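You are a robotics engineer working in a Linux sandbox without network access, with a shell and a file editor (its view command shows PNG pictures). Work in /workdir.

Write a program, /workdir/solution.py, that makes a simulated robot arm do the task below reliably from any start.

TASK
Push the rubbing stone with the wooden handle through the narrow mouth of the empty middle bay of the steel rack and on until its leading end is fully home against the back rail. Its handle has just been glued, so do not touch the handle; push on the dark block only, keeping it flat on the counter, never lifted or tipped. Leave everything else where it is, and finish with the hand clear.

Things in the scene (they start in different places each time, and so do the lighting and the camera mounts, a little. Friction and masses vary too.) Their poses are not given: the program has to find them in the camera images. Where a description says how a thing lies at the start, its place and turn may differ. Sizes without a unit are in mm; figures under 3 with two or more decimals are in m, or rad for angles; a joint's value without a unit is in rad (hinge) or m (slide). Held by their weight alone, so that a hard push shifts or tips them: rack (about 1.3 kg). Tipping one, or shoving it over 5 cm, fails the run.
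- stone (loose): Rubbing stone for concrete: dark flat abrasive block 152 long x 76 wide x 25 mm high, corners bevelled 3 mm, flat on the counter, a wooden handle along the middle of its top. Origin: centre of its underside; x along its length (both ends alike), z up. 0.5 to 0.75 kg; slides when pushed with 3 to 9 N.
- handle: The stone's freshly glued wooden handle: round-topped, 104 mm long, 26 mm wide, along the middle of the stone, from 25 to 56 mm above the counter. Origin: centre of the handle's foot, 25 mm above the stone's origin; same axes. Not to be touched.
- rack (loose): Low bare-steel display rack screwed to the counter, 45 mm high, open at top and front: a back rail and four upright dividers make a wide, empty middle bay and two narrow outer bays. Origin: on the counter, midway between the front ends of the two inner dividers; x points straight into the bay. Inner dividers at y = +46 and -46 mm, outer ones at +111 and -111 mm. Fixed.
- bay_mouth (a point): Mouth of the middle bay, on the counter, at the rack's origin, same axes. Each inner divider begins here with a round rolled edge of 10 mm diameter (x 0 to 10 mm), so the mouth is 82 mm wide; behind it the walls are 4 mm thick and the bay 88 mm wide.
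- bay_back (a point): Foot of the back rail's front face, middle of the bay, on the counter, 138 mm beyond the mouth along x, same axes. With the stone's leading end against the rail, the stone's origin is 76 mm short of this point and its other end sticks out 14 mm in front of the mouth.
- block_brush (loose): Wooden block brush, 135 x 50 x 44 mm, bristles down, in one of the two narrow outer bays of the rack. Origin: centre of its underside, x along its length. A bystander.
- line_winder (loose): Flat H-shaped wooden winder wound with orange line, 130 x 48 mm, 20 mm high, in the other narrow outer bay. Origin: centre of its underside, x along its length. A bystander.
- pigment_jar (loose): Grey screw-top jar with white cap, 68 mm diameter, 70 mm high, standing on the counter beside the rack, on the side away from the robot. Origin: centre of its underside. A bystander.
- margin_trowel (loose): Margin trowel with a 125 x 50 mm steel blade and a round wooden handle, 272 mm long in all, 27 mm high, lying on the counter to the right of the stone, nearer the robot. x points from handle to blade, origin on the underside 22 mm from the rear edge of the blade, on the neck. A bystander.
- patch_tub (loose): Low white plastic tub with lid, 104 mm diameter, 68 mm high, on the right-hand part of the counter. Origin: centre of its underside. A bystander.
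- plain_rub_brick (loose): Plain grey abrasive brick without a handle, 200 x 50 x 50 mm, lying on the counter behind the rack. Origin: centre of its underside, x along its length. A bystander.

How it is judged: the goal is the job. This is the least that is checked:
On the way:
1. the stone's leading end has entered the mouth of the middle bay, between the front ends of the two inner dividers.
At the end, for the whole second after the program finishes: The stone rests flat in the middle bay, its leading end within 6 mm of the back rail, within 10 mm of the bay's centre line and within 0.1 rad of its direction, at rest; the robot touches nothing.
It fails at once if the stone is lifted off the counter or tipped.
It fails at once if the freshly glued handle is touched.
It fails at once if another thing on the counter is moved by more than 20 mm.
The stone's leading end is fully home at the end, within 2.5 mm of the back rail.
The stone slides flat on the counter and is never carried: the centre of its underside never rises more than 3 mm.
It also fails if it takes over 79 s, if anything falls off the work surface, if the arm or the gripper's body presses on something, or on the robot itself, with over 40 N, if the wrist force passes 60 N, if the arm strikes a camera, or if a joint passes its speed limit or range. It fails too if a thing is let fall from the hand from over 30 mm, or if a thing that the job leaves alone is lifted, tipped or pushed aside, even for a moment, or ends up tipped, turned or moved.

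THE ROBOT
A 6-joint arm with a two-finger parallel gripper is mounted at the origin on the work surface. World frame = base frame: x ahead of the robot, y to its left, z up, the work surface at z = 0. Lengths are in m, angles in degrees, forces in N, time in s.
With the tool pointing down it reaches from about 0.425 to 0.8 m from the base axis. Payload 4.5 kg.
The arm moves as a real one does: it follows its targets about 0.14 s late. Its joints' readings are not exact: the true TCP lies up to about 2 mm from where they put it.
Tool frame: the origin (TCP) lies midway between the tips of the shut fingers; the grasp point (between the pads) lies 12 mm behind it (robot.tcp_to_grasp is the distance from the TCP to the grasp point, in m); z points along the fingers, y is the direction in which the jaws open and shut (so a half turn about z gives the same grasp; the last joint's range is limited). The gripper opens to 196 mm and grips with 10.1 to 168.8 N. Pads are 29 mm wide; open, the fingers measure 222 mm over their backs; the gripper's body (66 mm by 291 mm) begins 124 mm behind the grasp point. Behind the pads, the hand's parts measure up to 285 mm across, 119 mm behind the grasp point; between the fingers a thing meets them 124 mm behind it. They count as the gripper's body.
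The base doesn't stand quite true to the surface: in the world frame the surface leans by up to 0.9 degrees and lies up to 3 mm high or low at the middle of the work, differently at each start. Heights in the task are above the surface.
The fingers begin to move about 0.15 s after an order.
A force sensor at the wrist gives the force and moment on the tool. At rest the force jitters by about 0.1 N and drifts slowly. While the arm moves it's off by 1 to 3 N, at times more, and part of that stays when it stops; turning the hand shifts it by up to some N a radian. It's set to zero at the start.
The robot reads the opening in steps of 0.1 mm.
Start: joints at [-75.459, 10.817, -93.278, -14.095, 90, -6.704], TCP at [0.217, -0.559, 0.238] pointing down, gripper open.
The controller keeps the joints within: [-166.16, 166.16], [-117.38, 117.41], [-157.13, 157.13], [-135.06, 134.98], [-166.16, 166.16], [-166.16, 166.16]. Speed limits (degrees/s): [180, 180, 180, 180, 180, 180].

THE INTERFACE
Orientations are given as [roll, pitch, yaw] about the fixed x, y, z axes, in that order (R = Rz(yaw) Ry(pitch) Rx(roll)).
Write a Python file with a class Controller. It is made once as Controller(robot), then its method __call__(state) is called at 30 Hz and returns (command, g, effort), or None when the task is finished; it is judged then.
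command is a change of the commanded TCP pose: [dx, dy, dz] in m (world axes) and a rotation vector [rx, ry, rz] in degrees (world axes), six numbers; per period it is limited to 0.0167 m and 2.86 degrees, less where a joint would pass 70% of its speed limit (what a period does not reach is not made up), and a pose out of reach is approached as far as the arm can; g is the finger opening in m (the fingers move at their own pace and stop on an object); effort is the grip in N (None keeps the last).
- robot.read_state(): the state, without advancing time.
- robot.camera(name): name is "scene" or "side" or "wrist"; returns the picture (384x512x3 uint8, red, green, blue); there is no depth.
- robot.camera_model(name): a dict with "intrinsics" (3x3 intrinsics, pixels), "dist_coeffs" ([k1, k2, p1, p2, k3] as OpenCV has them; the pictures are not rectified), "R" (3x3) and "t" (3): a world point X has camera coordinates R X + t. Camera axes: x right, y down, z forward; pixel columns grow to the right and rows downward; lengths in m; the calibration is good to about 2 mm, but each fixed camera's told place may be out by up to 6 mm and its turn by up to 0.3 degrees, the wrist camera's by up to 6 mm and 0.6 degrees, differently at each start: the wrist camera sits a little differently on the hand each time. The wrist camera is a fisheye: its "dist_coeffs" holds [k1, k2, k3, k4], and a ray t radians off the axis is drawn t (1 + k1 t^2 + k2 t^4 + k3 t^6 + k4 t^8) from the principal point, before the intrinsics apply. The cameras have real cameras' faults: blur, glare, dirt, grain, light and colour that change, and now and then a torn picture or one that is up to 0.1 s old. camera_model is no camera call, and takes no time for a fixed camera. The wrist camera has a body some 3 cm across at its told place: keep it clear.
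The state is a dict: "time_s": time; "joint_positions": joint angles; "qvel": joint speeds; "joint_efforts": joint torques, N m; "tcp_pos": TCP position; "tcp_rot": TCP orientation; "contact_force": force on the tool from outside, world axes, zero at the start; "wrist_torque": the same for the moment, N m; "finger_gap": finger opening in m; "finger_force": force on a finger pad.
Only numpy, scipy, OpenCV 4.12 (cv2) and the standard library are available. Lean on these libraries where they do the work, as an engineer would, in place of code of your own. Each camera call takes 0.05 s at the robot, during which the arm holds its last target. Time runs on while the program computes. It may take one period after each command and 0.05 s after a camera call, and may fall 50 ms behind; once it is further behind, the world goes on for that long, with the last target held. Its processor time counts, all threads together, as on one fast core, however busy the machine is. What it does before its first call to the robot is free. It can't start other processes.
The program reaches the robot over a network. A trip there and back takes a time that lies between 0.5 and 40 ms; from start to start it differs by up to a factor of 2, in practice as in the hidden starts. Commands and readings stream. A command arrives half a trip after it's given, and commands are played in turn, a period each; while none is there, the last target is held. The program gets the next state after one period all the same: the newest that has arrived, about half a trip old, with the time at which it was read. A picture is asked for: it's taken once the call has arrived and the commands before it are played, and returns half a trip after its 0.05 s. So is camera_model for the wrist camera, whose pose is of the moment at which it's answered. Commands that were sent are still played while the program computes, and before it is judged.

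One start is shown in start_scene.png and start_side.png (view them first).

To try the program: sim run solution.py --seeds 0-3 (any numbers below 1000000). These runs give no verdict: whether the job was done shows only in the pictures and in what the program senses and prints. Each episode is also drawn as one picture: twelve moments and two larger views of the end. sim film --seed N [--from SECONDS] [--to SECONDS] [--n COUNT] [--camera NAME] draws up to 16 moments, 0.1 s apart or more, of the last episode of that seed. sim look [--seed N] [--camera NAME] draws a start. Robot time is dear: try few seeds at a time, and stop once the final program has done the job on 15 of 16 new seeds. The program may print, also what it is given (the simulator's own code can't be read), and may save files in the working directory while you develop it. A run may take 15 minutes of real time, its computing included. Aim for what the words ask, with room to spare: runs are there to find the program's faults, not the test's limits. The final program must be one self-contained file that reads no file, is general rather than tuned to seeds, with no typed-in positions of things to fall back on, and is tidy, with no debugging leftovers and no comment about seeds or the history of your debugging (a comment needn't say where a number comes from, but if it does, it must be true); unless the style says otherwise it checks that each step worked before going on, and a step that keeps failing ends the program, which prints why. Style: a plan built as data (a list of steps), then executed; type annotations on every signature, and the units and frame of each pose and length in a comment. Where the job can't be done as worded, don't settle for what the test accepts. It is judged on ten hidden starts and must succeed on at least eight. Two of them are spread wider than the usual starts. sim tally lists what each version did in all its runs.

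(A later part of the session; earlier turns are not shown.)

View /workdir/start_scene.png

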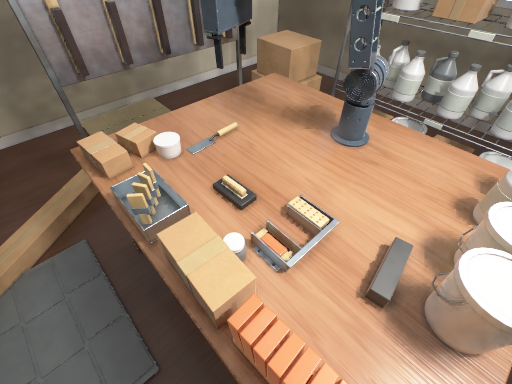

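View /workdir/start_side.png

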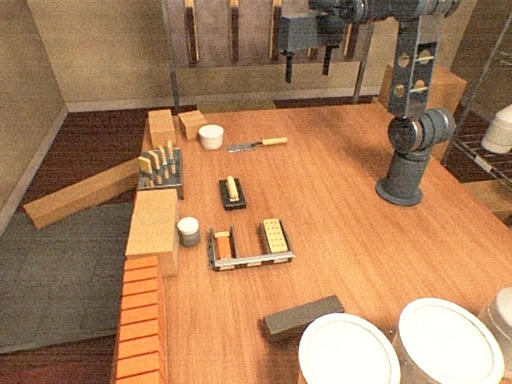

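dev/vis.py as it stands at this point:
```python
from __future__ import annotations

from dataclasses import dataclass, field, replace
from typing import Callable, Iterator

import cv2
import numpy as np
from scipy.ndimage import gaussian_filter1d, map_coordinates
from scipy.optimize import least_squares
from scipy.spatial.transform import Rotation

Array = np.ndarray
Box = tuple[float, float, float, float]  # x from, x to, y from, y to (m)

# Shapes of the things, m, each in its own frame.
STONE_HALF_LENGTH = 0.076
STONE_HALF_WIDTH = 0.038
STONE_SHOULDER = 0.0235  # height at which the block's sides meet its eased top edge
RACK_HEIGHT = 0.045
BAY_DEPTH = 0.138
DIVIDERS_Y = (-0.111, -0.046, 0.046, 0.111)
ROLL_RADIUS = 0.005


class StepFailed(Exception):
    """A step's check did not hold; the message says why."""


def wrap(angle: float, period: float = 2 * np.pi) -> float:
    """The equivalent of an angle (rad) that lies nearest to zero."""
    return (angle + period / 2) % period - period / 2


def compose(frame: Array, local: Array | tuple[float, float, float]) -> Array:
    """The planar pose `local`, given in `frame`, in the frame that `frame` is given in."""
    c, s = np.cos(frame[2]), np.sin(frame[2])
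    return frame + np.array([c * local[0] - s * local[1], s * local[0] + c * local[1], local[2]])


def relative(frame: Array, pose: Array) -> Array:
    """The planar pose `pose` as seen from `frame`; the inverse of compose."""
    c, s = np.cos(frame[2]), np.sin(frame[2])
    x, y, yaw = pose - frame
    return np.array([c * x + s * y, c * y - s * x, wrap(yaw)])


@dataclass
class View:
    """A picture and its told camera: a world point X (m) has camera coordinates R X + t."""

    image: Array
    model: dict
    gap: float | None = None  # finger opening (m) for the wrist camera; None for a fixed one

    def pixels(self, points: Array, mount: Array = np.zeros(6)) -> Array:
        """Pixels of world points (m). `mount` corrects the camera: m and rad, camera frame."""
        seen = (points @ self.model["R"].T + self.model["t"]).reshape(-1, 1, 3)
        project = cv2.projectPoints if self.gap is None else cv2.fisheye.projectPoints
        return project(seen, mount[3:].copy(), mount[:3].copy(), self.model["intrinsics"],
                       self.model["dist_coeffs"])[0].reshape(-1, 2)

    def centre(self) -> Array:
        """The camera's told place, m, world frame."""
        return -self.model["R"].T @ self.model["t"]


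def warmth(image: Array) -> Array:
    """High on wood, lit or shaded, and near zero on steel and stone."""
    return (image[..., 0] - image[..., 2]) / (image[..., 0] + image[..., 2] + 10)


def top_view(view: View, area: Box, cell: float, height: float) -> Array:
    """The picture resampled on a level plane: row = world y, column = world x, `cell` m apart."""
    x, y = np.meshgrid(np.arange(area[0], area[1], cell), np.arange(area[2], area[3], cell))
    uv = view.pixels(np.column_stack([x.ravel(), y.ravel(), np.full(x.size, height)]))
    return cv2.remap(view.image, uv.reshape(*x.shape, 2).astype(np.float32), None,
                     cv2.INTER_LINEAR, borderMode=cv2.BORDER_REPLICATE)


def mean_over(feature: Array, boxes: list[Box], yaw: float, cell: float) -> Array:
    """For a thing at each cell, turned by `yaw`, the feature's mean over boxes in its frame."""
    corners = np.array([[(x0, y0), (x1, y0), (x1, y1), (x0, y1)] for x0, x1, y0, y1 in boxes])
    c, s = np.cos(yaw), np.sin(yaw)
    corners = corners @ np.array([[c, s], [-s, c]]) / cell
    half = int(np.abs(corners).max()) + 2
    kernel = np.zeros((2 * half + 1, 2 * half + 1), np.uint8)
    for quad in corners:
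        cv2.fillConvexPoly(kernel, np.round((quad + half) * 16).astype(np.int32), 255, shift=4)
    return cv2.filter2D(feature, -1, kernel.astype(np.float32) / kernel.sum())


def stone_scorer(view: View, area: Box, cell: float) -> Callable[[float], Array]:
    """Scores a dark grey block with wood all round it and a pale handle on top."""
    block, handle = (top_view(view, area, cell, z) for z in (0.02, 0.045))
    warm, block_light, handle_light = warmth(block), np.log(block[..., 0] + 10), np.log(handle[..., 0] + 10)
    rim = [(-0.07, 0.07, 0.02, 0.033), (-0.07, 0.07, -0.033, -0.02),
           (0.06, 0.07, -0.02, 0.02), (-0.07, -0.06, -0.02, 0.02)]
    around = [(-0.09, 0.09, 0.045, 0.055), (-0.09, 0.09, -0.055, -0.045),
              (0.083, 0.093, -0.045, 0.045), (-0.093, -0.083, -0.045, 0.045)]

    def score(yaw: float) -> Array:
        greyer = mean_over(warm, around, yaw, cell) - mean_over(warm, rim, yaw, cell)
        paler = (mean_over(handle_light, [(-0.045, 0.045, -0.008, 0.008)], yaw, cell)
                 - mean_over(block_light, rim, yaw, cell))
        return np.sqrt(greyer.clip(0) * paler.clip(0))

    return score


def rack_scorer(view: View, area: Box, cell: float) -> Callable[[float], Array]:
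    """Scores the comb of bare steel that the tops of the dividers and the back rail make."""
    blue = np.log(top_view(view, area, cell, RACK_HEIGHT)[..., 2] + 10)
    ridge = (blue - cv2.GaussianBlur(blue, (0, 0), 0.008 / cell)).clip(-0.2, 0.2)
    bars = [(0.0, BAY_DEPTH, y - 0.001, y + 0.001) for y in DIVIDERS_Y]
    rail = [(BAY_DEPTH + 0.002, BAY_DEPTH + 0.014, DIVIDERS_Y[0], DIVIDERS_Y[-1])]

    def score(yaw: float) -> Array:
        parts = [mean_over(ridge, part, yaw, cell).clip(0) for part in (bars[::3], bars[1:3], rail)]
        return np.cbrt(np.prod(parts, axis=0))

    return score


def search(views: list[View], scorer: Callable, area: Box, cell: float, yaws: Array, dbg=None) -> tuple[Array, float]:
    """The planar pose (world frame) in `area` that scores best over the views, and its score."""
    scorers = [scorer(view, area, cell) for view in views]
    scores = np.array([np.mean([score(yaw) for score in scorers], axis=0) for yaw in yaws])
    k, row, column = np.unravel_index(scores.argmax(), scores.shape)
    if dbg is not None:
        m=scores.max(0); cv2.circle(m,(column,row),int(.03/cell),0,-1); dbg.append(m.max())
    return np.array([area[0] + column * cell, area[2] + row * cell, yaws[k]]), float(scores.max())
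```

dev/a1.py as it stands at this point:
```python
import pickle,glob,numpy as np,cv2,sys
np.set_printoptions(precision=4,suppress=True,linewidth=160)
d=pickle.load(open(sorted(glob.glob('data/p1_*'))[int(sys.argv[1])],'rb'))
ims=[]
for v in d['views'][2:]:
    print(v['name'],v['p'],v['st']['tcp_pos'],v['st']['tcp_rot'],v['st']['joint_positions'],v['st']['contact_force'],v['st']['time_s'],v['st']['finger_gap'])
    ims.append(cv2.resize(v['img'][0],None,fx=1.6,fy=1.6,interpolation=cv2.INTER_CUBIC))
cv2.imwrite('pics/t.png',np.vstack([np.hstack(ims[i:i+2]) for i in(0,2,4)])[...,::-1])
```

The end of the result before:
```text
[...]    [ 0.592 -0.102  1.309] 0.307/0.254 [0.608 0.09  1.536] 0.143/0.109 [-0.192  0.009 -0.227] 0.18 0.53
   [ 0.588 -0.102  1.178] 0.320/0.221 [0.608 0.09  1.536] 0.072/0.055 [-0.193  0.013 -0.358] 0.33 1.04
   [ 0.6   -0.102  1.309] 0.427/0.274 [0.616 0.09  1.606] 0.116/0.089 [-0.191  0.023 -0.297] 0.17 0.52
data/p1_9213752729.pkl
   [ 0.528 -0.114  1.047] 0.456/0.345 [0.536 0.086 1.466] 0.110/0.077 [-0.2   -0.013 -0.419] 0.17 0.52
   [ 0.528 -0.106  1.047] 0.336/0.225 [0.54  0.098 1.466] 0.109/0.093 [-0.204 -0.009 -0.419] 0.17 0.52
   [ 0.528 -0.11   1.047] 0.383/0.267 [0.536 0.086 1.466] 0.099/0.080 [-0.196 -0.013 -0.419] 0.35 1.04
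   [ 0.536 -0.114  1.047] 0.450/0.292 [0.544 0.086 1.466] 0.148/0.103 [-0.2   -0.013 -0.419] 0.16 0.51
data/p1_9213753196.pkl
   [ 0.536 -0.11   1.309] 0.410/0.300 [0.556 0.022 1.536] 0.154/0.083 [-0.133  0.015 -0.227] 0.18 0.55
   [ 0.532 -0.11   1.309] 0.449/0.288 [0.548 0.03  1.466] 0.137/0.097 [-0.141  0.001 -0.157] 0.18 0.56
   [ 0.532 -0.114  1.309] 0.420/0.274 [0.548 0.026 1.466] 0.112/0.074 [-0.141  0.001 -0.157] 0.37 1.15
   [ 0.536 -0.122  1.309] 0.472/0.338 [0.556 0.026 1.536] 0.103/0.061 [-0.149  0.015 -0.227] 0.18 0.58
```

```bash
cd /workdir; python3 - <<'E'
s=open('dev/vis.py').read()
s=s.replace('''    gap: float | None = None  # finger opening (m) for the wrist camera; None for a fixed one
''','''    fisheye: bool
    hidden: Array | None = None  # non-zero where the hand is in the way
''').replace("cv2.projectPoints if self.gap is None else cv2.fisheye.projectPoints","cv2.fisheye.projectPoints if self.fisheye else cv2.projectPoints")
s+='''

def hand_mask(view: View, state: dict) -> Array:
    """Non-zero where the fingers or the gripper's body hide the counter from the wrist camera."""
    mask = np.zeros(view.image.shape[:2], np.uint8)
    mask[HAND_TOP_ROW:] = 1
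    tool = Rotation.from_euler("xyz", state["tcp_rot"], degrees=True)
    inner = state["finger_gap"] / 2
    for side in (-1, 1):
        corners = [(x, side * y, z) for x in (-PAD_HALF_WIDTH, PAD_HALF_WIDTH)
                   for y in (inner, inner + FINGER_THICKNESS) for z in (0.0, -0.06, -0.12)]
        outline = cv2.convexHull(view.pixels(tool.apply(corners) + state["tcp_pos"]).astype(np.int32))
        cv2.fillConvexPoly(mask, outline, 1)
    return cv2.dilate(mask, np.ones((17, 17), np.uint8))

HAND_TOP_ROW=236
PAD_HALF_WIDTH=0.0145
FINGER_THICKNESS=0.013
RAIL_THICKNESS=0.018


@dataclass
class Scene:
    """All that is estimated from the pictures."""

    stone: Array  # planar pose
    rack: Array  # planar pose
    mount: Array = field(default_factory=lambda: np.zeros(6))  # see View.pixels
    counter: Array = field(default_factory=lambda: np.zeros(3))  # height (m), lean about x, y (rad)

    def to_world(self, pose: Array, points: Array) -> Array:
        """World positions (m) of points given in the frame of a thing that stands at `pose`."""
        flat = Rotation.from_euler("z", pose[2]).apply(points) + [pose[0], pose[1], 0.0]
        lean = Rotation.from_rotvec([self.counter[1], self.counter[2], 0.0])
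        return lean.apply(flat - WORK_CENTRE) + WORK_CENTRE + [0.0, 0.0, self.counter[0]]

WORK_CENTRE=np.array([0.6,0,0])

@dataclass
class Marks:
    """Points on a thing's outline, paired with where one picture shows that outline."""

    view: View
    thing: str  # "stone" or "rack"
    points: Array  # m, the thing's frame
    pixels: Array
    normals: Array  # unit vectors across the outline in the picture
    
    def misfit(self, scene: Scene) -> Array:
        """How far across the outline (pixels) the scene puts each point from where it was seen."""
        drawn = self.view.pixels(scene.to_world(getattr(scene, self.thing), self.points), scene.mount)
        return np.sum((drawn - self.pixels) * self.normals, axis=1)


def trace(view: View, scene: Scene, thing: str, feature: Array, points: Array, across: tuple[float, float],
          ridge: bool, reach: float) -> Marks:
    """Finds a bright ridge, or else a rise of `feature`, within `reach` (m) across a straight line."""
    step = 0.00025
    normal, tangent = np.array([*across, 0.0]), np.array([-across[1], across[0], 0.0])
    offsets = np.arange(-reach - 0.006, reach + 0.006, step)
    base, by_normal, by_tangent = (
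        view.pixels(scene.to_world(getattr(scene, thing), points + 0.001 * d), scene.mount)
        for d in (0 * normal, normal, tangent))
    by_normal, by_tangent = (by_normal - base) / 0.001, (by_tangent - base) / 0.001
    grid = (base[:, None, None] + offsets[:, None, None] * by_normal[:, None, None]
            + np.linspace(-0.003, 0.003, 5)[:, None] * by_tangent[:, None, None])
    profiles = map_coordinates(feature, [grid[..., 1], grid[..., 0]], order=1, mode="nearest").mean(axis=2)
    if ridge:
        response = -gaussian_filter1d(profiles, 0.0016 / step, order=2, truncate=6)
    else:
        response = gaussian_filter1d(profiles, 0.001 / step, order=1)
    inside = np.abs(offsets) <= reach
    response, offsets = response[:, inside], offsets[inside]
    peak, strength = response.argmax(axis=1), response.max(axis=1)
    found = base + offsets[peak, None] * by_normal
    covered = map_coordinates(view.hidden, [base[:, 1], base[:, 0]], order=0, cval=1) > 0
    good = ~covered & (peak > 0) & (peak < len(offsets) - 1) & (strength > 0)
    normals = by_tangent[:, ::-1] * [1, -1] / np.linalg.norm(by_tangent, axis=1, keepdims=True)
    return Marks(view, thing, points[good], found[good], normals[good])


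def line(start: tuple[float, float], end: tuple[float, float], height: float) -> Array:
    """Points about 7 mm apart along a level line (m)."""
    count = int(np.hypot(end[0] - start[0], end[1] - start[1]) / 0.007) + 1
    return np.linspace([*start, height], [*end, height], count)


def rack_marks(view: View, scene: Scene, reach: float) -> list[Marks]:
    """The tops of the four dividers and both edges of the back rail's top."""
    blue = view.image[..., 2]
    marks = [trace(view, scene, "rack", blue, line((0.016, y), (BAY_DEPTH - 0.008, y), RACK_HEIGHT),
                   (0, 1), True, reach) for y in DIVIDERS_Y]
    for x, half, rising in ((BAY_DEPTH, 0.038, 1), (BAY_DEPTH + RAIL_THICKNESS, 0.105, -1)):
        marks.append(trace(view, scene, "rack", blue, line((x, -half), (x, half), RACK_HEIGHT),
                           (rising, 0), False, reach))
    return marks


def stone_marks(view: View, scene: Scene, reach: float) -> list[Marks]:
    """The block's outline against the wood: its foot on sides that face the camera, else its top."""
    warm = view.image[...,0]-view.image[...,2] if LIN and reach<0.003 else warmth(view.image)
    camera = relative(scene.stone, np.append(view.centre()[:2], 0.0))[:2]
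    half = np.array([STONE_HALF_LENGTH, STONE_HALF_WIDTH])
    marks = []
    for outward in ((1, 0), (-1, 0), (0, 1), (0, -1)):
        middle, along = half * outward, (half - 0.007) * np.abs(outward[::-1])
        slant = (camera - middle) @ outward / view.centre()[2]
        if slant > -0.6:  # beyond this the handle hides the edge
            points = line(middle - along, middle + along, 0.0 if slant > 0 else STONE_SHOULDER)
            marks.append(trace(view, scene, "stone", warm, points, outward, False, reach))
    return marks
LIN=False

SPREAD = {"stone": [0.02, 0.02, 0.2], "rack": [0.02, 0.02, 0.2],
          "mount": [0.004] * 3 + [0.007] * 3, "counter": [0.003, 0.01, 0.01]}
PIXEL_NOISE = 0.5


def fit(views: list[View], start: Scene, free: tuple[str, ...], reaches: tuple[float, ...]) -> tuple[Scene, list[Marks]]:
    """Adjusts the `free` parts of the scene until its outlines lie on those in the views."""
    spread = np.concatenate([SPREAD[name] for name in free])
    splits = np.cumsum([len(SPREAD[name]) for name in free])[:-1]

    def shifted(x: Array) -> Scene:
        return replace(start, **{name: getattr(start, name) + change
                                 for name, change in zip(free, np.split(x * spread, splits))})

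    def residuals(x: Array) -> Array:
        scene = shifted(x)
        return np.concatenate([m.misfit(scene) / PIXEL_NOISE for m in marks] + [x])

    x = np.zeros(len(spread))
    for reach in reaches:
        marks = [m for view in views for finder in (rack_marks, stone_marks)
                 for m in finder(view, shifted(x), reach) if len(m.points)]
        x = least_squares(residuals, x, loss="soft_l1" if reach>.003 else 'cauchy', max_nfev=10, ftol=1e-4).x
    return shifted(x), marks
'''
open('dev/vis.py','w').write(s)
E
cat > dev/t2.py <<'E'
import pickle,glob,time,sys
sys.path.insert(0,'dev')
import vis
from vis import *
vis.LIN=len(sys.argv)>1
cv2.setNumThreads(1)
np.set_printoptions(precision=2,suppress=True,linewidth=200)
K=np.array([1e3,1e3,57.3])
ims=[]
for f in sorted(glob.glob('data/p1_*')):
    d=pickle.load(open(f,'rb'))
    V=[View(np.median(v['img'],0).astype('f4'),v['m'],v['name']=='wrist') for v in d['views']]
    for v,w in zip(V,d['views']):
        if v.fisheye: v.hidden=hand_mask(v,w['st'])
    g=[]
    s,a=search(V[:2],stone_scorer,(.3,.85,-.45,.45),.004,np.radians(np.arange(0,180,7.5)),g)
    t=time.time()
    r,b=search(V[2:3],rack_scorer,(s[0]-.3,s[0]+.3,s[1]-.4,s[1]+.4),.003,np.radians(np.arange(0,360,3)),g);t1=time.time()
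    sc,marks=fit(V[2:6],Scene(s,r),('stone','rack','mount','counter'),(.012,.006,.0025))
    print(f,'%.3f/%.3f'%(b,g[1]),'%.2f %.2f'%(t1-t,time.time()-t1),sc.stone*K,sc.rack*K,sc.mount[:3]*1e3,sc.mount[3:]*57.3,sc.counter*[1e3,57.3,57.3],relative(sc.rack,sc.stone)*K)
    for v in V[2:6]:
        s2,m2=fit([v],sc,('stone','rack'),(.004,.0025))
        print('    ',relative(sc.stone,s2.stone)*K,relative(sc.rack,s2.rack)*K,' '.join('%d:%.2f~%.2f'%(len(m.points),np.median(m.misfit(sc)),np.std(m.misfit(sc))) for m in marks if m.view is v))
    v=V[4];im=cv2.resize(v.image*(1-.3*v.hidden[...,None]),None,fx=2,fy=2,interpolation=cv2.INTER_CUBIC).clip(0,255).astype('u1')
    for m in marks:
        if m.view is v:
            for p in m.pixels: cv2.circle(im,tuple(np.round(p*2+.5).astype(int)),1,(0,255,0),-1)
    ims.append(im[:500,280:780])
ims.append(ims[0]*0)
cv2.imwrite('pics/t.png',np.vstack([np.hstack(ims[i:i+4]) for i in(0,4)])[...,::-1])
E
python3 dev/t2.py; python3 dev/t2.py lin | cut -c1-220
```

View /workdir/pics/t.png

```text
data/p1_9213701937.pkl 0.136/0.092 1.06 0.42 [529.51  12.5   90.87] [588.69 152.19  77.77] [4.06 0.69 1.3 ] [-0.34 -0.56 -0.31] [-0.58  1.47 -0.31] [-149.06   28.23   13.1 ]
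     [ 0.08  0.23 -0.41] [ 0.   -0.   -0.04] 17:-0.00~0.19 17:-0.12~0.16 17:0.13~0.13 17:-0.03~0.17 11:-0.10~0.07 31:-0.01~0.12 9:0.14~0.29 9:0.08~0.26 20:-0.28~0.22 20:-0.45~0.36
     [ 0.29  0.34 -0.59] [-0.06  0.05 -0.04] 17:0.00~0.22 17:-0.00~0.12 17:-0.00~0.08 17:-0.01~0.12 11:0.01~0.03 31:0.07~0.09 9:0.14~0.46 2:-0.33~0.06 17:-0.25~0.24 20:-0.48~0.36
     [-0.28 -0.3   0.42] [ 0.02 -0.02  0.03] 17:0.00~0.24 17:0.02~0.16 17:0.01~0.00 17:-0.01~0.12 11:0.11~0.06 31:0.00~0.09 9:-0.15~0.34 10:-0.25~0.13 12:-0.54~0.52
     [ 0.04 -0.06  0.28] [ 0.05 -0.01  0.01] 17:-0.00~0.17 17:-0.00~0.11 17:-0.01~0.05 17:0.12~0.13 11:-0.01~0.04 31:-0.00~0.16 9:0.31~0.27 9:0.25~0.26 20:-0.24~0.18 13:-0.54~0.30
data/p1_9213734942.pkl 0.156/0.095 1.03 0.41 [528.61 -75.44  54.23] [572.48  84.94  79.81] [2.15 1.72 3.12] [-0.21 -0.02  0.37] [-0.99  0.85 -0.41] [-165.62   14.79  -25.58]
     [-0.59  0.52  0.37] [ 0.06 -0.06  0.03] 17:0.03~0.11 17:-0.09~0.06 17:0.04~0.09 16:-0.08~0.09 11:0.12~0.10 31:-0.02~0.15 9:-0.41~0.09 9:-0.05~0.27 20:-0.17~0.31 15:-1.12~0.27
     [0.47 0.2  0.14] [-0.07 -0.   -0.02] 17:-0.00~0.08 17:-0.11~0.06 17:0.00~0.07 17:-0.01~0.07 11:0.07~0.07 31:0.03~0.10 8:0.17~0.10 7:0.16~0.16 1:-1.31~0.00
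     [-0.01  0.    0.12] [ 0.02 -0.01  0.02] 17:0.00~0.10 17:-0.02~0.06 17:0.00~0.06 17:-0.00~0.07 11:0.12~0.06 31:0.01~0.09 5:-0.30~0.34
     [ 0.29 -0.13 -0.09] [-0.05  0.15 -0.06] 17:0.10~0.12 17:-0.11~0.07 17:0.00~0.09 17:0.11~0.09 11:-0.01~0.04 31:0.01~0.11 4:0.08~0.06 6:-0.24~0.27 20:-0.10~0.15
data/p1_9213735057.pkl 0.139/0.099 1.02 0.38 [521.09 -91.31  73.91] [509.   111.21  92.45] [ 1.14 -2.44  1.83] [-0.3  -0.27 -0.17] [-1.21  0.89 -1.1 ] [-202.85   -3.45  -18.53]
     [-0.14  0.3  -0.26] [-0.04 -0.14  0.06] 17:-0.11~0.10 17:-0.14~0.12 17:0.10~0.22 11:0.21~0.09 26:0.07~0.14 9:-0.09~0.13 20:-0.24~0.29 20:-0.81~0.34
     [ 0.39  0.6  -0.11] [-0.14 -0.1   0.06] 17:-0.02~0.12 17:-0.15~0.12 17:0.11~0.12 17:0.12~0.23 11:0.07~0.13 31:0.16~0.17 9:0.22~0.27 3:-0.37~0.32 8:-0.42~0.19
     [0. 0. 0.] [ 0.07  0.06 -0.05] 17:0.03~0.06 17:-0.00~0.11 17:-0.13~0.29 17:0.07~0.27 11:0.35~0.12 31:0.08~0.13
     [-0.15 -0.3  -0.06] [ 0.03  0.03 -0.01] 17:0.02~0.11 17:-0.01~0.07 17:-0.01~0.11 17:0.01~0.14 11:0.20~0.04 31:0.08~0.07 7:-0.12~0.26 20:-0.22~0.22 2:-0.78~0.01
data/p1_9213735551.pkl 0.142/0.099 1.08 0.42 [570.46  56.76  97.06] [525.39 235.22 102.39] [-3.61 -0.61  4.21] [-0.33 -0.07 -0.23] [-1.43  0.66  0.57] [-183.98   -5.74   -5.34]
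     [ 0.04  0.14 -0.05] [ 0.02 -0.26  0.13] 17:0.01~0.07 17:0.01~0.11 17:-0.10~0.08 11:-0.00~0.05 26:-0.07~0.16 9:0.38~0.32 9:0.38~0.32 20:-0.12~0.12 20:-0.29~0.19
     [-0.22 -0.14  0.12] [-0.05  0.04  0.01] 17:0.00~0.05 17:-0.00~0.13 17:-0.00~0.08 17:0.13~0.22 11:-0.07~0.11 31:0.00~0.15 9:-0.26~0.36 9:-0.12~0.35 20:-0.13~0.22 20:-0.00~0.32
     [-0.29  0.05 -0.15] [-0.04  0.01 -0.02] 17:0.12~0.07 17:-0.01~0.13 17:-0.01~0.10 17:0.01~0.17 11:-0.09~0.10 31:0.00~0.11 9:-0.16~0.18 11:0.14~0.24 12:0.08~0.27
     [0.45 0.   0.02] [ 0.09  0.07 -0.04] 17:0.11~0.06 17:-0.01~0.10 17:-0.14~0.08 16:0.27~0.23 11:-0.21~0.07 27:-0.08~0.12 9:0.30~0.37 3:-0.00~0.25 20:-0.00~0.21 19:0.01~0.31
data/p1_9213736728.pkl 0.156/0.100 1.04 0.43 [ 600.56 -106.14   72.19] [611.44  89.63  90.07] [ 2.35 -5.09  2.47] [-0.49 -0.41 -0.07] [-1.5   0.53  0.01] [-195.75   11.09  -17.88]
     [-0.35  0.45  0.99] [ 0.01  0.13 -0.07] 17:0.14~0.22 17:-0.00~0.15 17:0.02~0.17 17:-0.01~0.18 11:0.32~0.14 31:0.10~0.19 9:-0.35~0.16 7:-0.24~0.11 20:-0.23~0.25 14:-1.03~0.25
     [ 0.6  -0.17  0.12] [ 0.01 -0.03  0.03] 17:-0.02~0.07 17:-0.03~0.08 17:-0.02~0.08 17:0.08~0.12 11:0.17~0.16 31:0.03~0.12 6:0.23~0.06 11:-0.14~0.29
     [0. 0. 0.] [ 0.12 -0.09  0.07] 17:-0.05~0.15 17:-0.10~0.15 17:0.16~0.08 17:-0.03~0.05 11:0.26~0.10 31:0.00~0.09
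     [-0.26  0.14 -0.12] [-0.21  0.03 -0.04] 17:0.06~0.07 17:-0.13~0.07 17:0.01~0.06 17:0.11~0.12 11:0.12~0.03 31:0.15~0.11 3:-0.09~0.06 2:0.12~0.00
data/p1_9213752729.pkl 0.145/0.117 1.01 0.40 [ 526.46 -116.95   58.64] [540.1   90.27  84.66] [ 1.87 -6.63  1.01] [-0.21  0.05  0.05] [-0.78 -0.07  0.25] [-207.59   -5.74  -26.01]
     [-0.32  0.38 -0.12] [ 0.13 -0.15  0.06] 17:-0.07~0.13 17:-0.05~0.11 17:0.02~0.09 15:-0.05~0.07 11:0.25~0.15 31:0.02~0.14 9:-0.19~0.50 7:-0.06~0.19 6:-0.66~0.45
     [ 3.3  -0.46  0.59] [-0.11 -0.01 -0.  ] 17:-0.03~0.17 17:0.02~0.11 17:-0.01~0.07 17:-0.02~0.07 11:0.17~0.12 31:0.16~0.12 4:1.11~0.45 1:0.17~0.00
     [0. 0. 0.] [-0.12  0.01 -0.  ] 17:-0.09~0.12 17:0.01~0.07 17:0.05~0.09 17:-0.01~0.10 11:0.17~0.09 31:0.15~0.15
     [ 4.49 -1.71  2.  ] [ 0.08  0.14 -0.07] 17:0.06~0.10 17:0.07~0.15 17:-0.01~0.07 17:0.03~0.07 11:0.20~0.05 31:0.05~0.11 1:0.32~0.00 14:-0.14~0.18
data/p1_9213753196.pkl 0.131/0.078 1.06 0.36 [ 536.59 -119.66   77.47] [553.41  22.97  87.24] [ 3.42 -1.74 -3.81] [-0.49 -0.35 -0.11] [1.07 0.49 0.29] [-143.27    9.92   -9.78]
     [-0.55  0.29 -0.01] [ 0.06 -0.03  0.  ] 17:-0.12~0.18 17:0.01~0.18 17:0.01~0.16 8:0.13~0.18 11:0.27~0.14 31:-0.00~0.12 9:-0.31~0.46 20:-0.21~0.43 20:-0.53~0.29
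     [ 1.27 -0.01 -1.21] [-0.14 -0.22  0.13] 17:-0.00~0.14 17:-0.00~0.18 17:-0.00~0.14 17:-0.00~0.31 11:0.12~0.13 31:0.01~0.16 5:0.66~0.21
     [0. 0. 0.] [ 0.03 -0.03  0.02] 17:0.01~0.16 15:0.01~0.12 15:-0.17~0.12 17:0.15~0.16 11:0.16~0.10 31:0.01~0.10
     [ 0.05 -0.71  0.6 ] [-0.07  0.21 -0.11] 16:0.00~0.13 17:0.00~0.18 17:-0.01~0.11 17:0.15~0.16 11:0.00~0.06 31:-0.01~0.07 5:0.01~0.23 14:-0.30~0.36
data/p1_9213701937.pkl 0.136/0.092 1.13 0.48 [529.1   12.68  90.8 ] [588.76 152.23  77.75] [ 3.65  1.07 -0.46] [-0.34 -0.51 -0.31] [ 0.38  0.79 -0.09] [-149.04   28.67   13.06]
     [ 0.16 -0.01  0.02] [ 0.01  0.03 -0.03] 17:-0.04~0.16 17:-0.13~0.14 17:0.14~0.11 17:0.03~0.11 11:-0.16~0.07 31:-0.05~0.12 9:0.17~0.14 9:0.02~0.10 20:-0.07~0.12 20:-0.05~0.15
     [ 0.18 -0.03 -0.06] [-0.07 -0.01 -0.  ] 17:0.03~0.17 17:-0.05~0.11 17:0.02~0.07 17:0.01~0.08 11:-0.04~0.03 31:0.05~0.09 9:0.05~0.09 2:0.09~0.00 17:-0.11~0.09 20:-0.08~0.12
     [-0.7   0.03 -0.  ] [-0.01 -0.04  0.02] 17:-0.02~0.16 17:0.03~0.11 17:-0.02~0.01 17:-0.04~0.08 11:0.02~0.05 31:0.01~0.09 9:-0.45~0.08 10:-0.15~0.09 12:-0.11~0.08
     [0.08 0.02 0.01] [0.14 0.01 0.01] 17:0.03~0.09 17:-0.01~0.09 17:-0.01~0.04 17:0.04~0.10 11:-0.04~0.04 31:-0.08~0.16 9:0.07~0.07 9:0.06~0.07 20:-0.04~0.06 13:-0.17~0.29
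data/p1_9213734942.pkl 0.156/0.095 1.03 0.48 [527.53 -74.47  54.18] [572.66  84.97  79.67] [1.31 1.69 3.06] [-0.24  0.11  0.25] [-0.98  0.8  -0.28] [-164.96   15.78  -25.49]
     [-0.15  0.15  0.06] [-0.04 -0.1   0.04] 17:-0.04~0.09 17:-0.09~0.06 17:0.06~0.09 16:-0.05~0.08 11:0.06~0.10 31:-0.00~0.16 9:-0.17~0.06 9:-0.00~0.05 20:0.04~0.11 20:-0.14~0.12
     [-0.01  0.23 -0.03] [-0.01  0.01 -0.04] 17:-0.04~0.08 17:-0.13~0.06 17:-0.02~0.07 17:-0.03~0.07 11:0.09~0.07 31:-0.00~0.10 8:0.01~0.05 7:0.05~0.08 3:-0.28~0.05
     [ 0.43  0.01 -0.27] [0.02 0.02 0.01] 17:0.01~0.09 17:-0.03~0.06 17:0.01~0.06 17:0.01~0.06 11:0.11~0.06 31:0.01~0.09 5:0.21~0.05
     [ 0.07 -0.36 -0.1 ] [-0.02  0.15 -0.04] 17:0.14~0.12 17:-0.07~0.07 17:0.02~0.09 17:0.10~0.09 11:0.01~0.04 31:-0.00~0.11 4:-0.07~0.06 6:-0.30~0.17 20:-0.15~0.11
data/p1_9213735057.pkl 0.139/0.099 0.97 0.42 [521.58 -89.49  73.12] [508.95 111.02  92.5 ] [ 1.29 -2.91  2.02] [-0.36 -0.3  -0.12] [-1.37  1.1  -1.1 ] [-200.87   -3.9   -19.38]
     [-0.23  0.   -0.05] [-0.03 -0.03  0.03] 17:-0.07~0.10 17:-0.10~0.12 17:0.11~0.23 11:0.23~0.09 26:0.08~0.15 8:0.03~0.14 20:0.04~0.13 20:0.08~0.07
     [ 0.04 -0.48  0.53] [-0.1  -0.06  0.06] 17:0.02~0.12 17:-0.13~0.12 17:0.12~0.12 17:0.11~0.24 11:0.10~0.13 31:0.15~0.17 5:-0.05~0.14 3:0.06~0.09 8:0.03~0.07
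     [0. 0. 0.] [ 0.05  0.04 -0.04] 17:0.05~0.06 17:0.00~0.11 17:-0.16~0.30 17:0.00~0.29 11:0.36~0.12 31:0.10~0.14
     [ 0.28 -0.03 -0.  ] [-0.01  0.01 -0.03] 17:0.01~0.12 17:-0.04~0.08 17:-0.05~0.12 17:-0.03~0.16 11:0.21~0.04 31:0.09~0.07 1:0.05~0.00 19:0.01~0.14 2:-0.12~0.02
data/p1_9213735551.pkl 0.142/0.099 1.07 0.48 [570.15  56.48  96.91] [525.65 235.57 102.27] [-3.92  0.02  1.6 ] [-0.32 -0.02 -0.31] [-0.8   0.09  0.44] [-184.46   -5.46   -5.36]
     [0.12 0.06 0.03] [ 0.   -0.23  0.15] 17:-0.01~0.07 17:0.02~0.10 17:-0.07~0.05 11:-0.06~0.05 26:-0.10~0.16 9:0.12~0.08 9:0.06~0.09 20:-0.01~0.08 20:-0.14~0.12
     [-0.11 -0.02  0.01] [-0.1  -0.02  0.02] 17:-0.01~0.05 17:-0.02~0.12 17:-0.06~0.06 17:0.12~0.18 11:-0.12~0.11 31:-0.01~0.15 9:-0.10~0.00 9:0.05~0.12 20:-0.04~0.06 20:0.01~0.12
     [-0.02  0.08 -0.18] [-0.02  0.   -0.02] 17:0.08~0.09 17:-0.01~0.12 17:-0.08~0.07 17:0.03~0.10 11:-0.15~0.10 31:-0.02~0.11 9:0.06~0.07 11:-0.05~0.06 12:-0.01~0.11
     [0.08 0.02 0.05] [ 0.14  0.12 -0.07] 17:0.11~0.07 17:-0.01~0.08 17:-0.12~0.06 16:0.22~0.17 11:-0.25~0.07 27:-0.11~0.12 9:0.05~0.09 3:0.06~0.06 20:-0.02~0.04 19:-0.06~0.11
data/p1_9213736728.pkl 0.156/0.100 1.10 0.45 [ 599.44 -104.8    72.87] [611.44  89.64  90.08] [ 2.43 -5.08  2.71] [-0.47 -0.43 -0.06] [-1.58  0.63 -0.01] [-194.42   12.27  -17.21]
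     [-0.56 -0.04 -0.06] [ 0.01  0.14 -0.08] 17:0.15~0.22 17:0.01~0.16 17:0.02~0.17 17:0.00~0.18 11:0.33~0.14 31:0.10~0.20 9:-0.52~0.07 9:-0.24~0.09 20:-0.17~0.09 20:-0.17~0.06
     [ 0.55 -0.32  0.48] [-0.03 -0.02  0.03] 17:-0.01~0.07 17:-0.02~0.09 17:-0.02~0.08 17:0.09~0.12 11:0.17~0.16 31:0.03~0.12 8:0.23~0.08 11:-0.01~0.13 1:-0.24~0.00
     [0. 0. 0.] [ 0.13 -0.1   0.07] 17:-0.08~0.17 17:-0.12~0.16 17:0.16~0.08 17:-0.02~0.05 11:0.27~0.10 31:-0.00~0.09
     [-0.5   0.58 -0.66] [-0.19  0.02 -0.03] 17:0.03~0.08 17:-0.13~0.07 17:0.00~0.06 17:0.12~0.12 11:0.13~0.03 31:0.16~0.12 3:-0.22~0.09 2:0.28~0.02
data/p1_9213752729.pkl 0.145/0.117 1.04 0.37 [ 527.27 -117.24   58.68] [540.06  90.26  84.71] [ 2.52 -7.11  2.19] [-0.24 -0.07  0.09] [-1.35  0.61  0.09] [-207.8    -6.41  -26.03]
     [-0.01  0.3  -0.05] [ 0.06 -0.13  0.06] 17:0.01~0.18 17:-0.08~0.13 17:0.04~0.11 15:-0.07~0.07 11:0.28~0.15 31:0.06~0.14 9:0.00~0.11 20:-0.35~0.26 20:-0.45~0.10
     [ 4.57 -0.05  0.26] [-0.12 -0.07  0.01] 17:-0.12~0.17 17:-0.01~0.11 17:-0.02~0.08 17:-0.02~0.06 11:0.23~0.11 31:0.17~0.12 1:0.14~0.00
     [0. 0. 0.] [-0.05 -0.02  0.01] 17:-0.13~0.16 17:0.01~0.07 17:0.01~0.10 17:0.00~0.03 11:0.26~0.09 31:0.13~0.15
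     [ 0.07 -0.12  0.09] [ 0.11  0.12 -0.06] 17:0.02~0.12 17:0.03~0.15 17:-0.01~0.09 17:0.10~0.04 11:0.26~0.05 31:0.07~0.12 20:-0.09~0.12
data/p1_9213753196.pkl 0.131/0.078 1.11 0.39 [ 536.55 -119.22   77.42] [553.37  22.91  87.2 ] [ 3.11 -1.52 -3.98] [-0.46 -0.29 -0.14] [1.09 0.34 0.33] [-142.79    9.84   -9.78]
     [-0.4   0.02  0.01] [ 0.09 -0.02  0.01] 17:-0.11~0.18 17:0.01~0.18 17:0.03~0.16 8:0.11~0.16 11:0.28~0.14 31:-0.03~0.12 9:-0.22~0.29 20:-0.17~0.21 20:-0.24~0.19
     [ 0.91 -0.    0.41] [-0.17 -0.2   0.12] 17:0.00~0.14 17:-0.01~0.18 17:-0.01~0.14 17:-0.00~0.30 11:0.09~0.13 31:0.03~0.16 4:0.52~0.06
     [0. 0. 0.] [ 0.   -0.03  0.01] 17:0.03~0.15 15:0.01~0.12 15:-0.17~0.11 17:0.14~0.16 11:0.14~0.10 31:0.01~0.09
     [ 0.19 -0.14  0.12] [-0.06  0.17 -0.1 ] 16:-0.00~0.14 17:0.00~0.18 17:-0.03~0.11 17:0.12~0.16 11:-0.00~0.07 31:-0.02~0.07 5:0.10~0.16 14:-0.06~0.10
```

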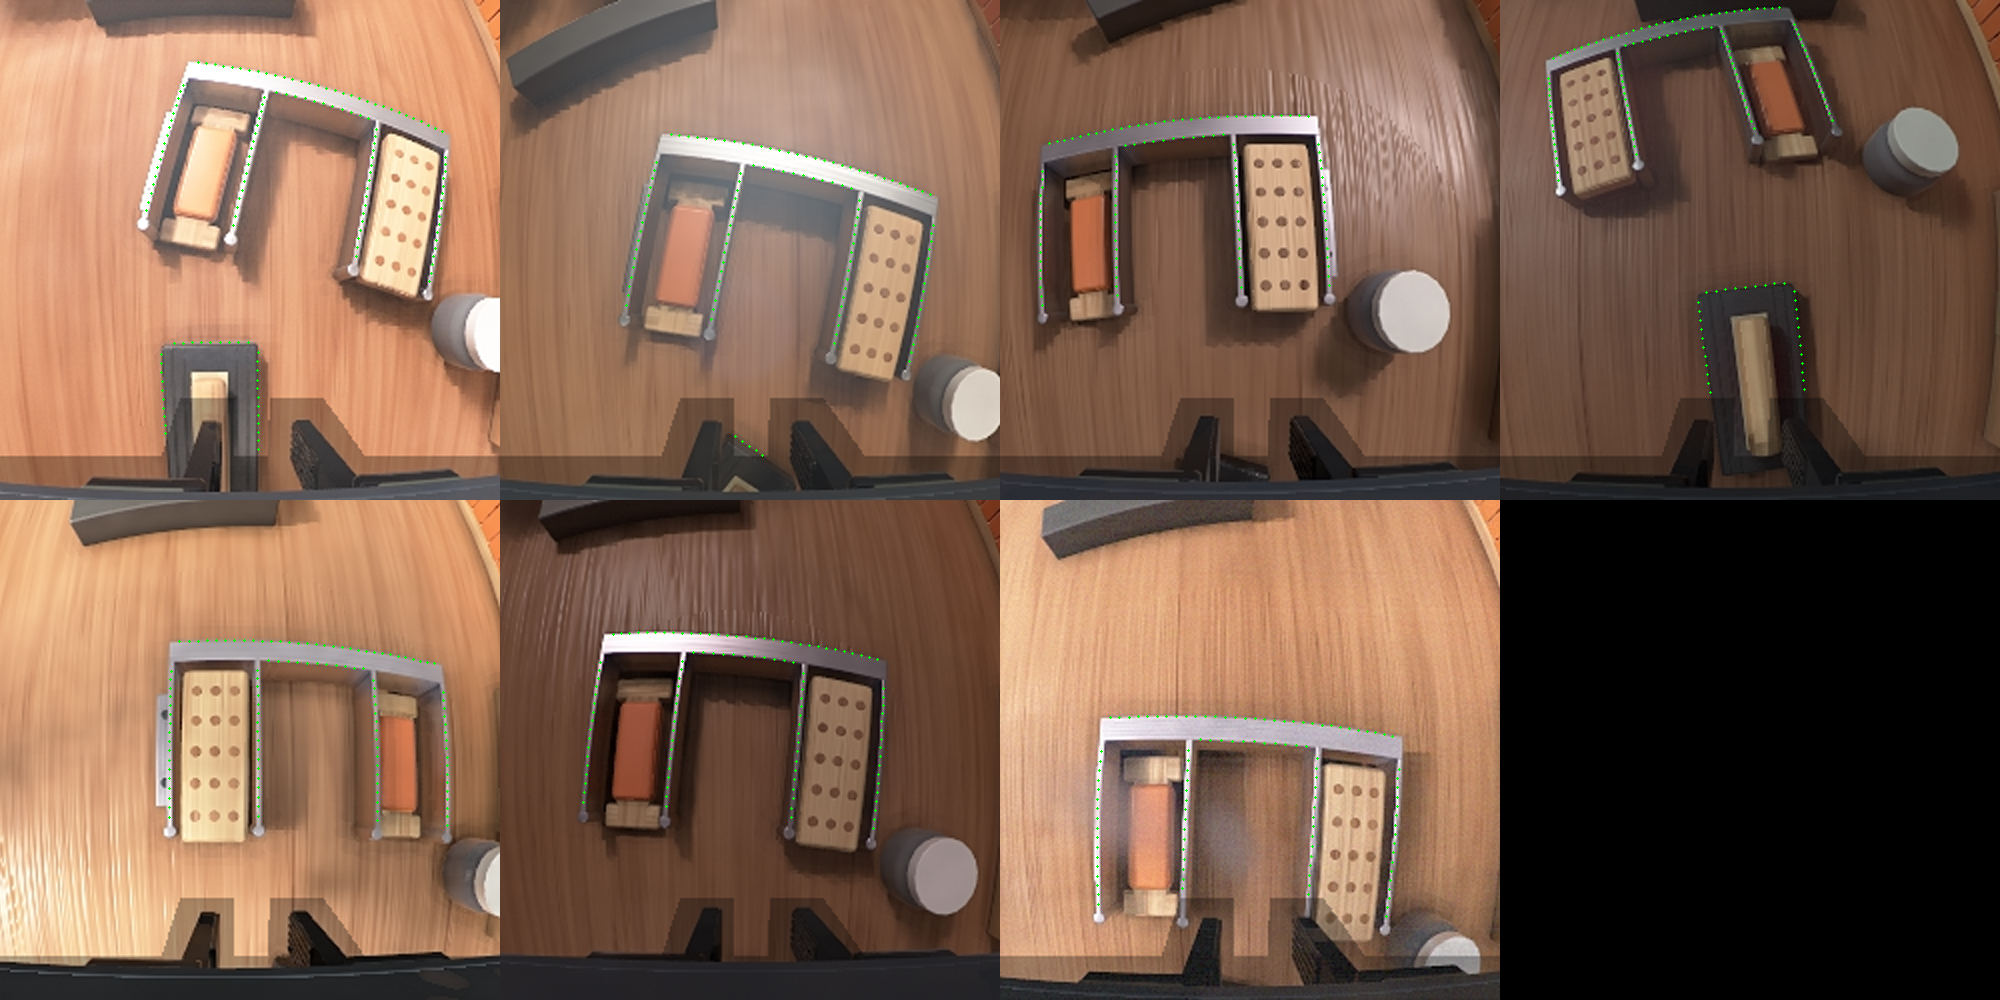

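```bash
cd /workdir; cat > dev/t3.py <<'E'
import pickle,glob,time,sys
sys.path.insert(0,'dev')
import vis
from vis import *
vis.LIN=True
np.set_printoptions(precision=2,suppress=True,linewidth=200)
S=[]
for f in sorted(glob.glob('data/p1_*')):
    d=pickle.load(open(f,'rb'))
    V=[View(np.median(v['img'],0).astype('f4'),v['m'],v['name']=='wrist') for v in d['views']]
    for v,w in zip(V,d['views']):
        if v.fisheye: v.hidden=hand_mask(v,w['st'])
    s,a=search(V[2:3],stone_scorer,(.3,.85,-.45,.45),.004,np.radians(np.arange(0,180,7.5)))
    r,b=search(V[2:3],rack_scorer,(s[0]-.3,s[0]+.3,s[1]-.4,s[1]+.4),.003,np.radians(np.arange(60,120,3)))
    S.append((V,Scene(s,r)))
def ev():
    c=[];M=[]
    for V,s in S:
        sc,m=fit(V[2:6],s,('stone','rack','mount','counter'),(.012,.006,.0025))
        c.append(np.mean(np.abs(np.concatenate([k.misfit(sc) for k in m]))));M.append(np.r_[sc.mount[:3]*1e3,sc.mount[3:]*57.3,sc.counter*[1e3,57.3,57.3]])
    return np.mean(c).round(4),np.mean(M,0),np.std(M,0)
for n,vals in (('STONE_SHOULDER',(.022,.0235,.025)),('RAIL_THICKNESS',(.017,.018,.019,.020))):
    o=getattr(vis,n)
    for x in vals: setattr(vis,n,x);print(n,x,*ev())
    setattr(vis,n,o)
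V=S[0][0]
cv2.imwrite('pics/t.png',np.hstack([cv2.resize(V[0].image[130:330,70:300],None,fx=4,fy=4,interpolation=cv2.INTER_CUBIC),cv2.resize(V[1].image[90:290,70:300]*2,None,fx=4,fy=4,interpolation=cv2.INTER_CUBIC)]).clip(0,255).astype('u1')[...,::-1])
E
python3 dev/t3.py
```

View /workdir/pics/t.png

```text
STONE_SHOULDER 0.022 0.1181 [ 1.37 -1.77  0.52 -0.33 -0.19 -0.1  -0.44  0.41 -0.06] [2.32 3.04 2.21 0.08 0.21 0.18 0.95 0.32 0.47]
STONE_SHOULDER 0.0235 0.1226 [ 1.47 -1.97  1.02 -0.35 -0.21 -0.09 -0.66  0.63 -0.09] [2.34 3.02 2.29 0.09 0.21 0.19 0.94 0.3  0.47]
STONE_SHOULDER 0.025 0.1294 [ 1.55 -2.15  1.57 -0.36 -0.23 -0.09 -0.85  0.83 -0.1 ] [2.37 2.97 2.43 0.1  0.22 0.19 0.94 0.33 0.48]
RAIL_THICKNESS 0.017 0.1323 [ 1.49 -2.03  1.45 -0.34 -0.21 -0.09 -0.79  0.86 -0.1 ] [2.33 3.08 2.31 0.09 0.22 0.18 1.01 0.4  0.49]
RAIL_THICKNESS 0.018 0.1226 [ 1.47 -1.97  1.02 -0.35 -0.21 -0.09 -0.66  0.63 -0.09] [2.34 3.02 2.29 0.09 0.21 0.19 0.94 0.3  0.47]
RAIL_THICKNESS 0.019 0.1537 [ 1.52 -1.92  0.74 -0.35 -0.22 -0.08 -0.55  0.48 -0.09] [2.42 3.01 2.31 0.08 0.22 0.19 0.9  0.26 0.47]
RAIL_THICKNESS 0.02 0.1628 [ 1.53 -1.86  0.78 -0.34 -0.22 -0.09 -0.54  0.5  -0.1 ] [2.56 3.06 2.39 0.09 0.24 0.2  0.93 0.3  0.47]
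```

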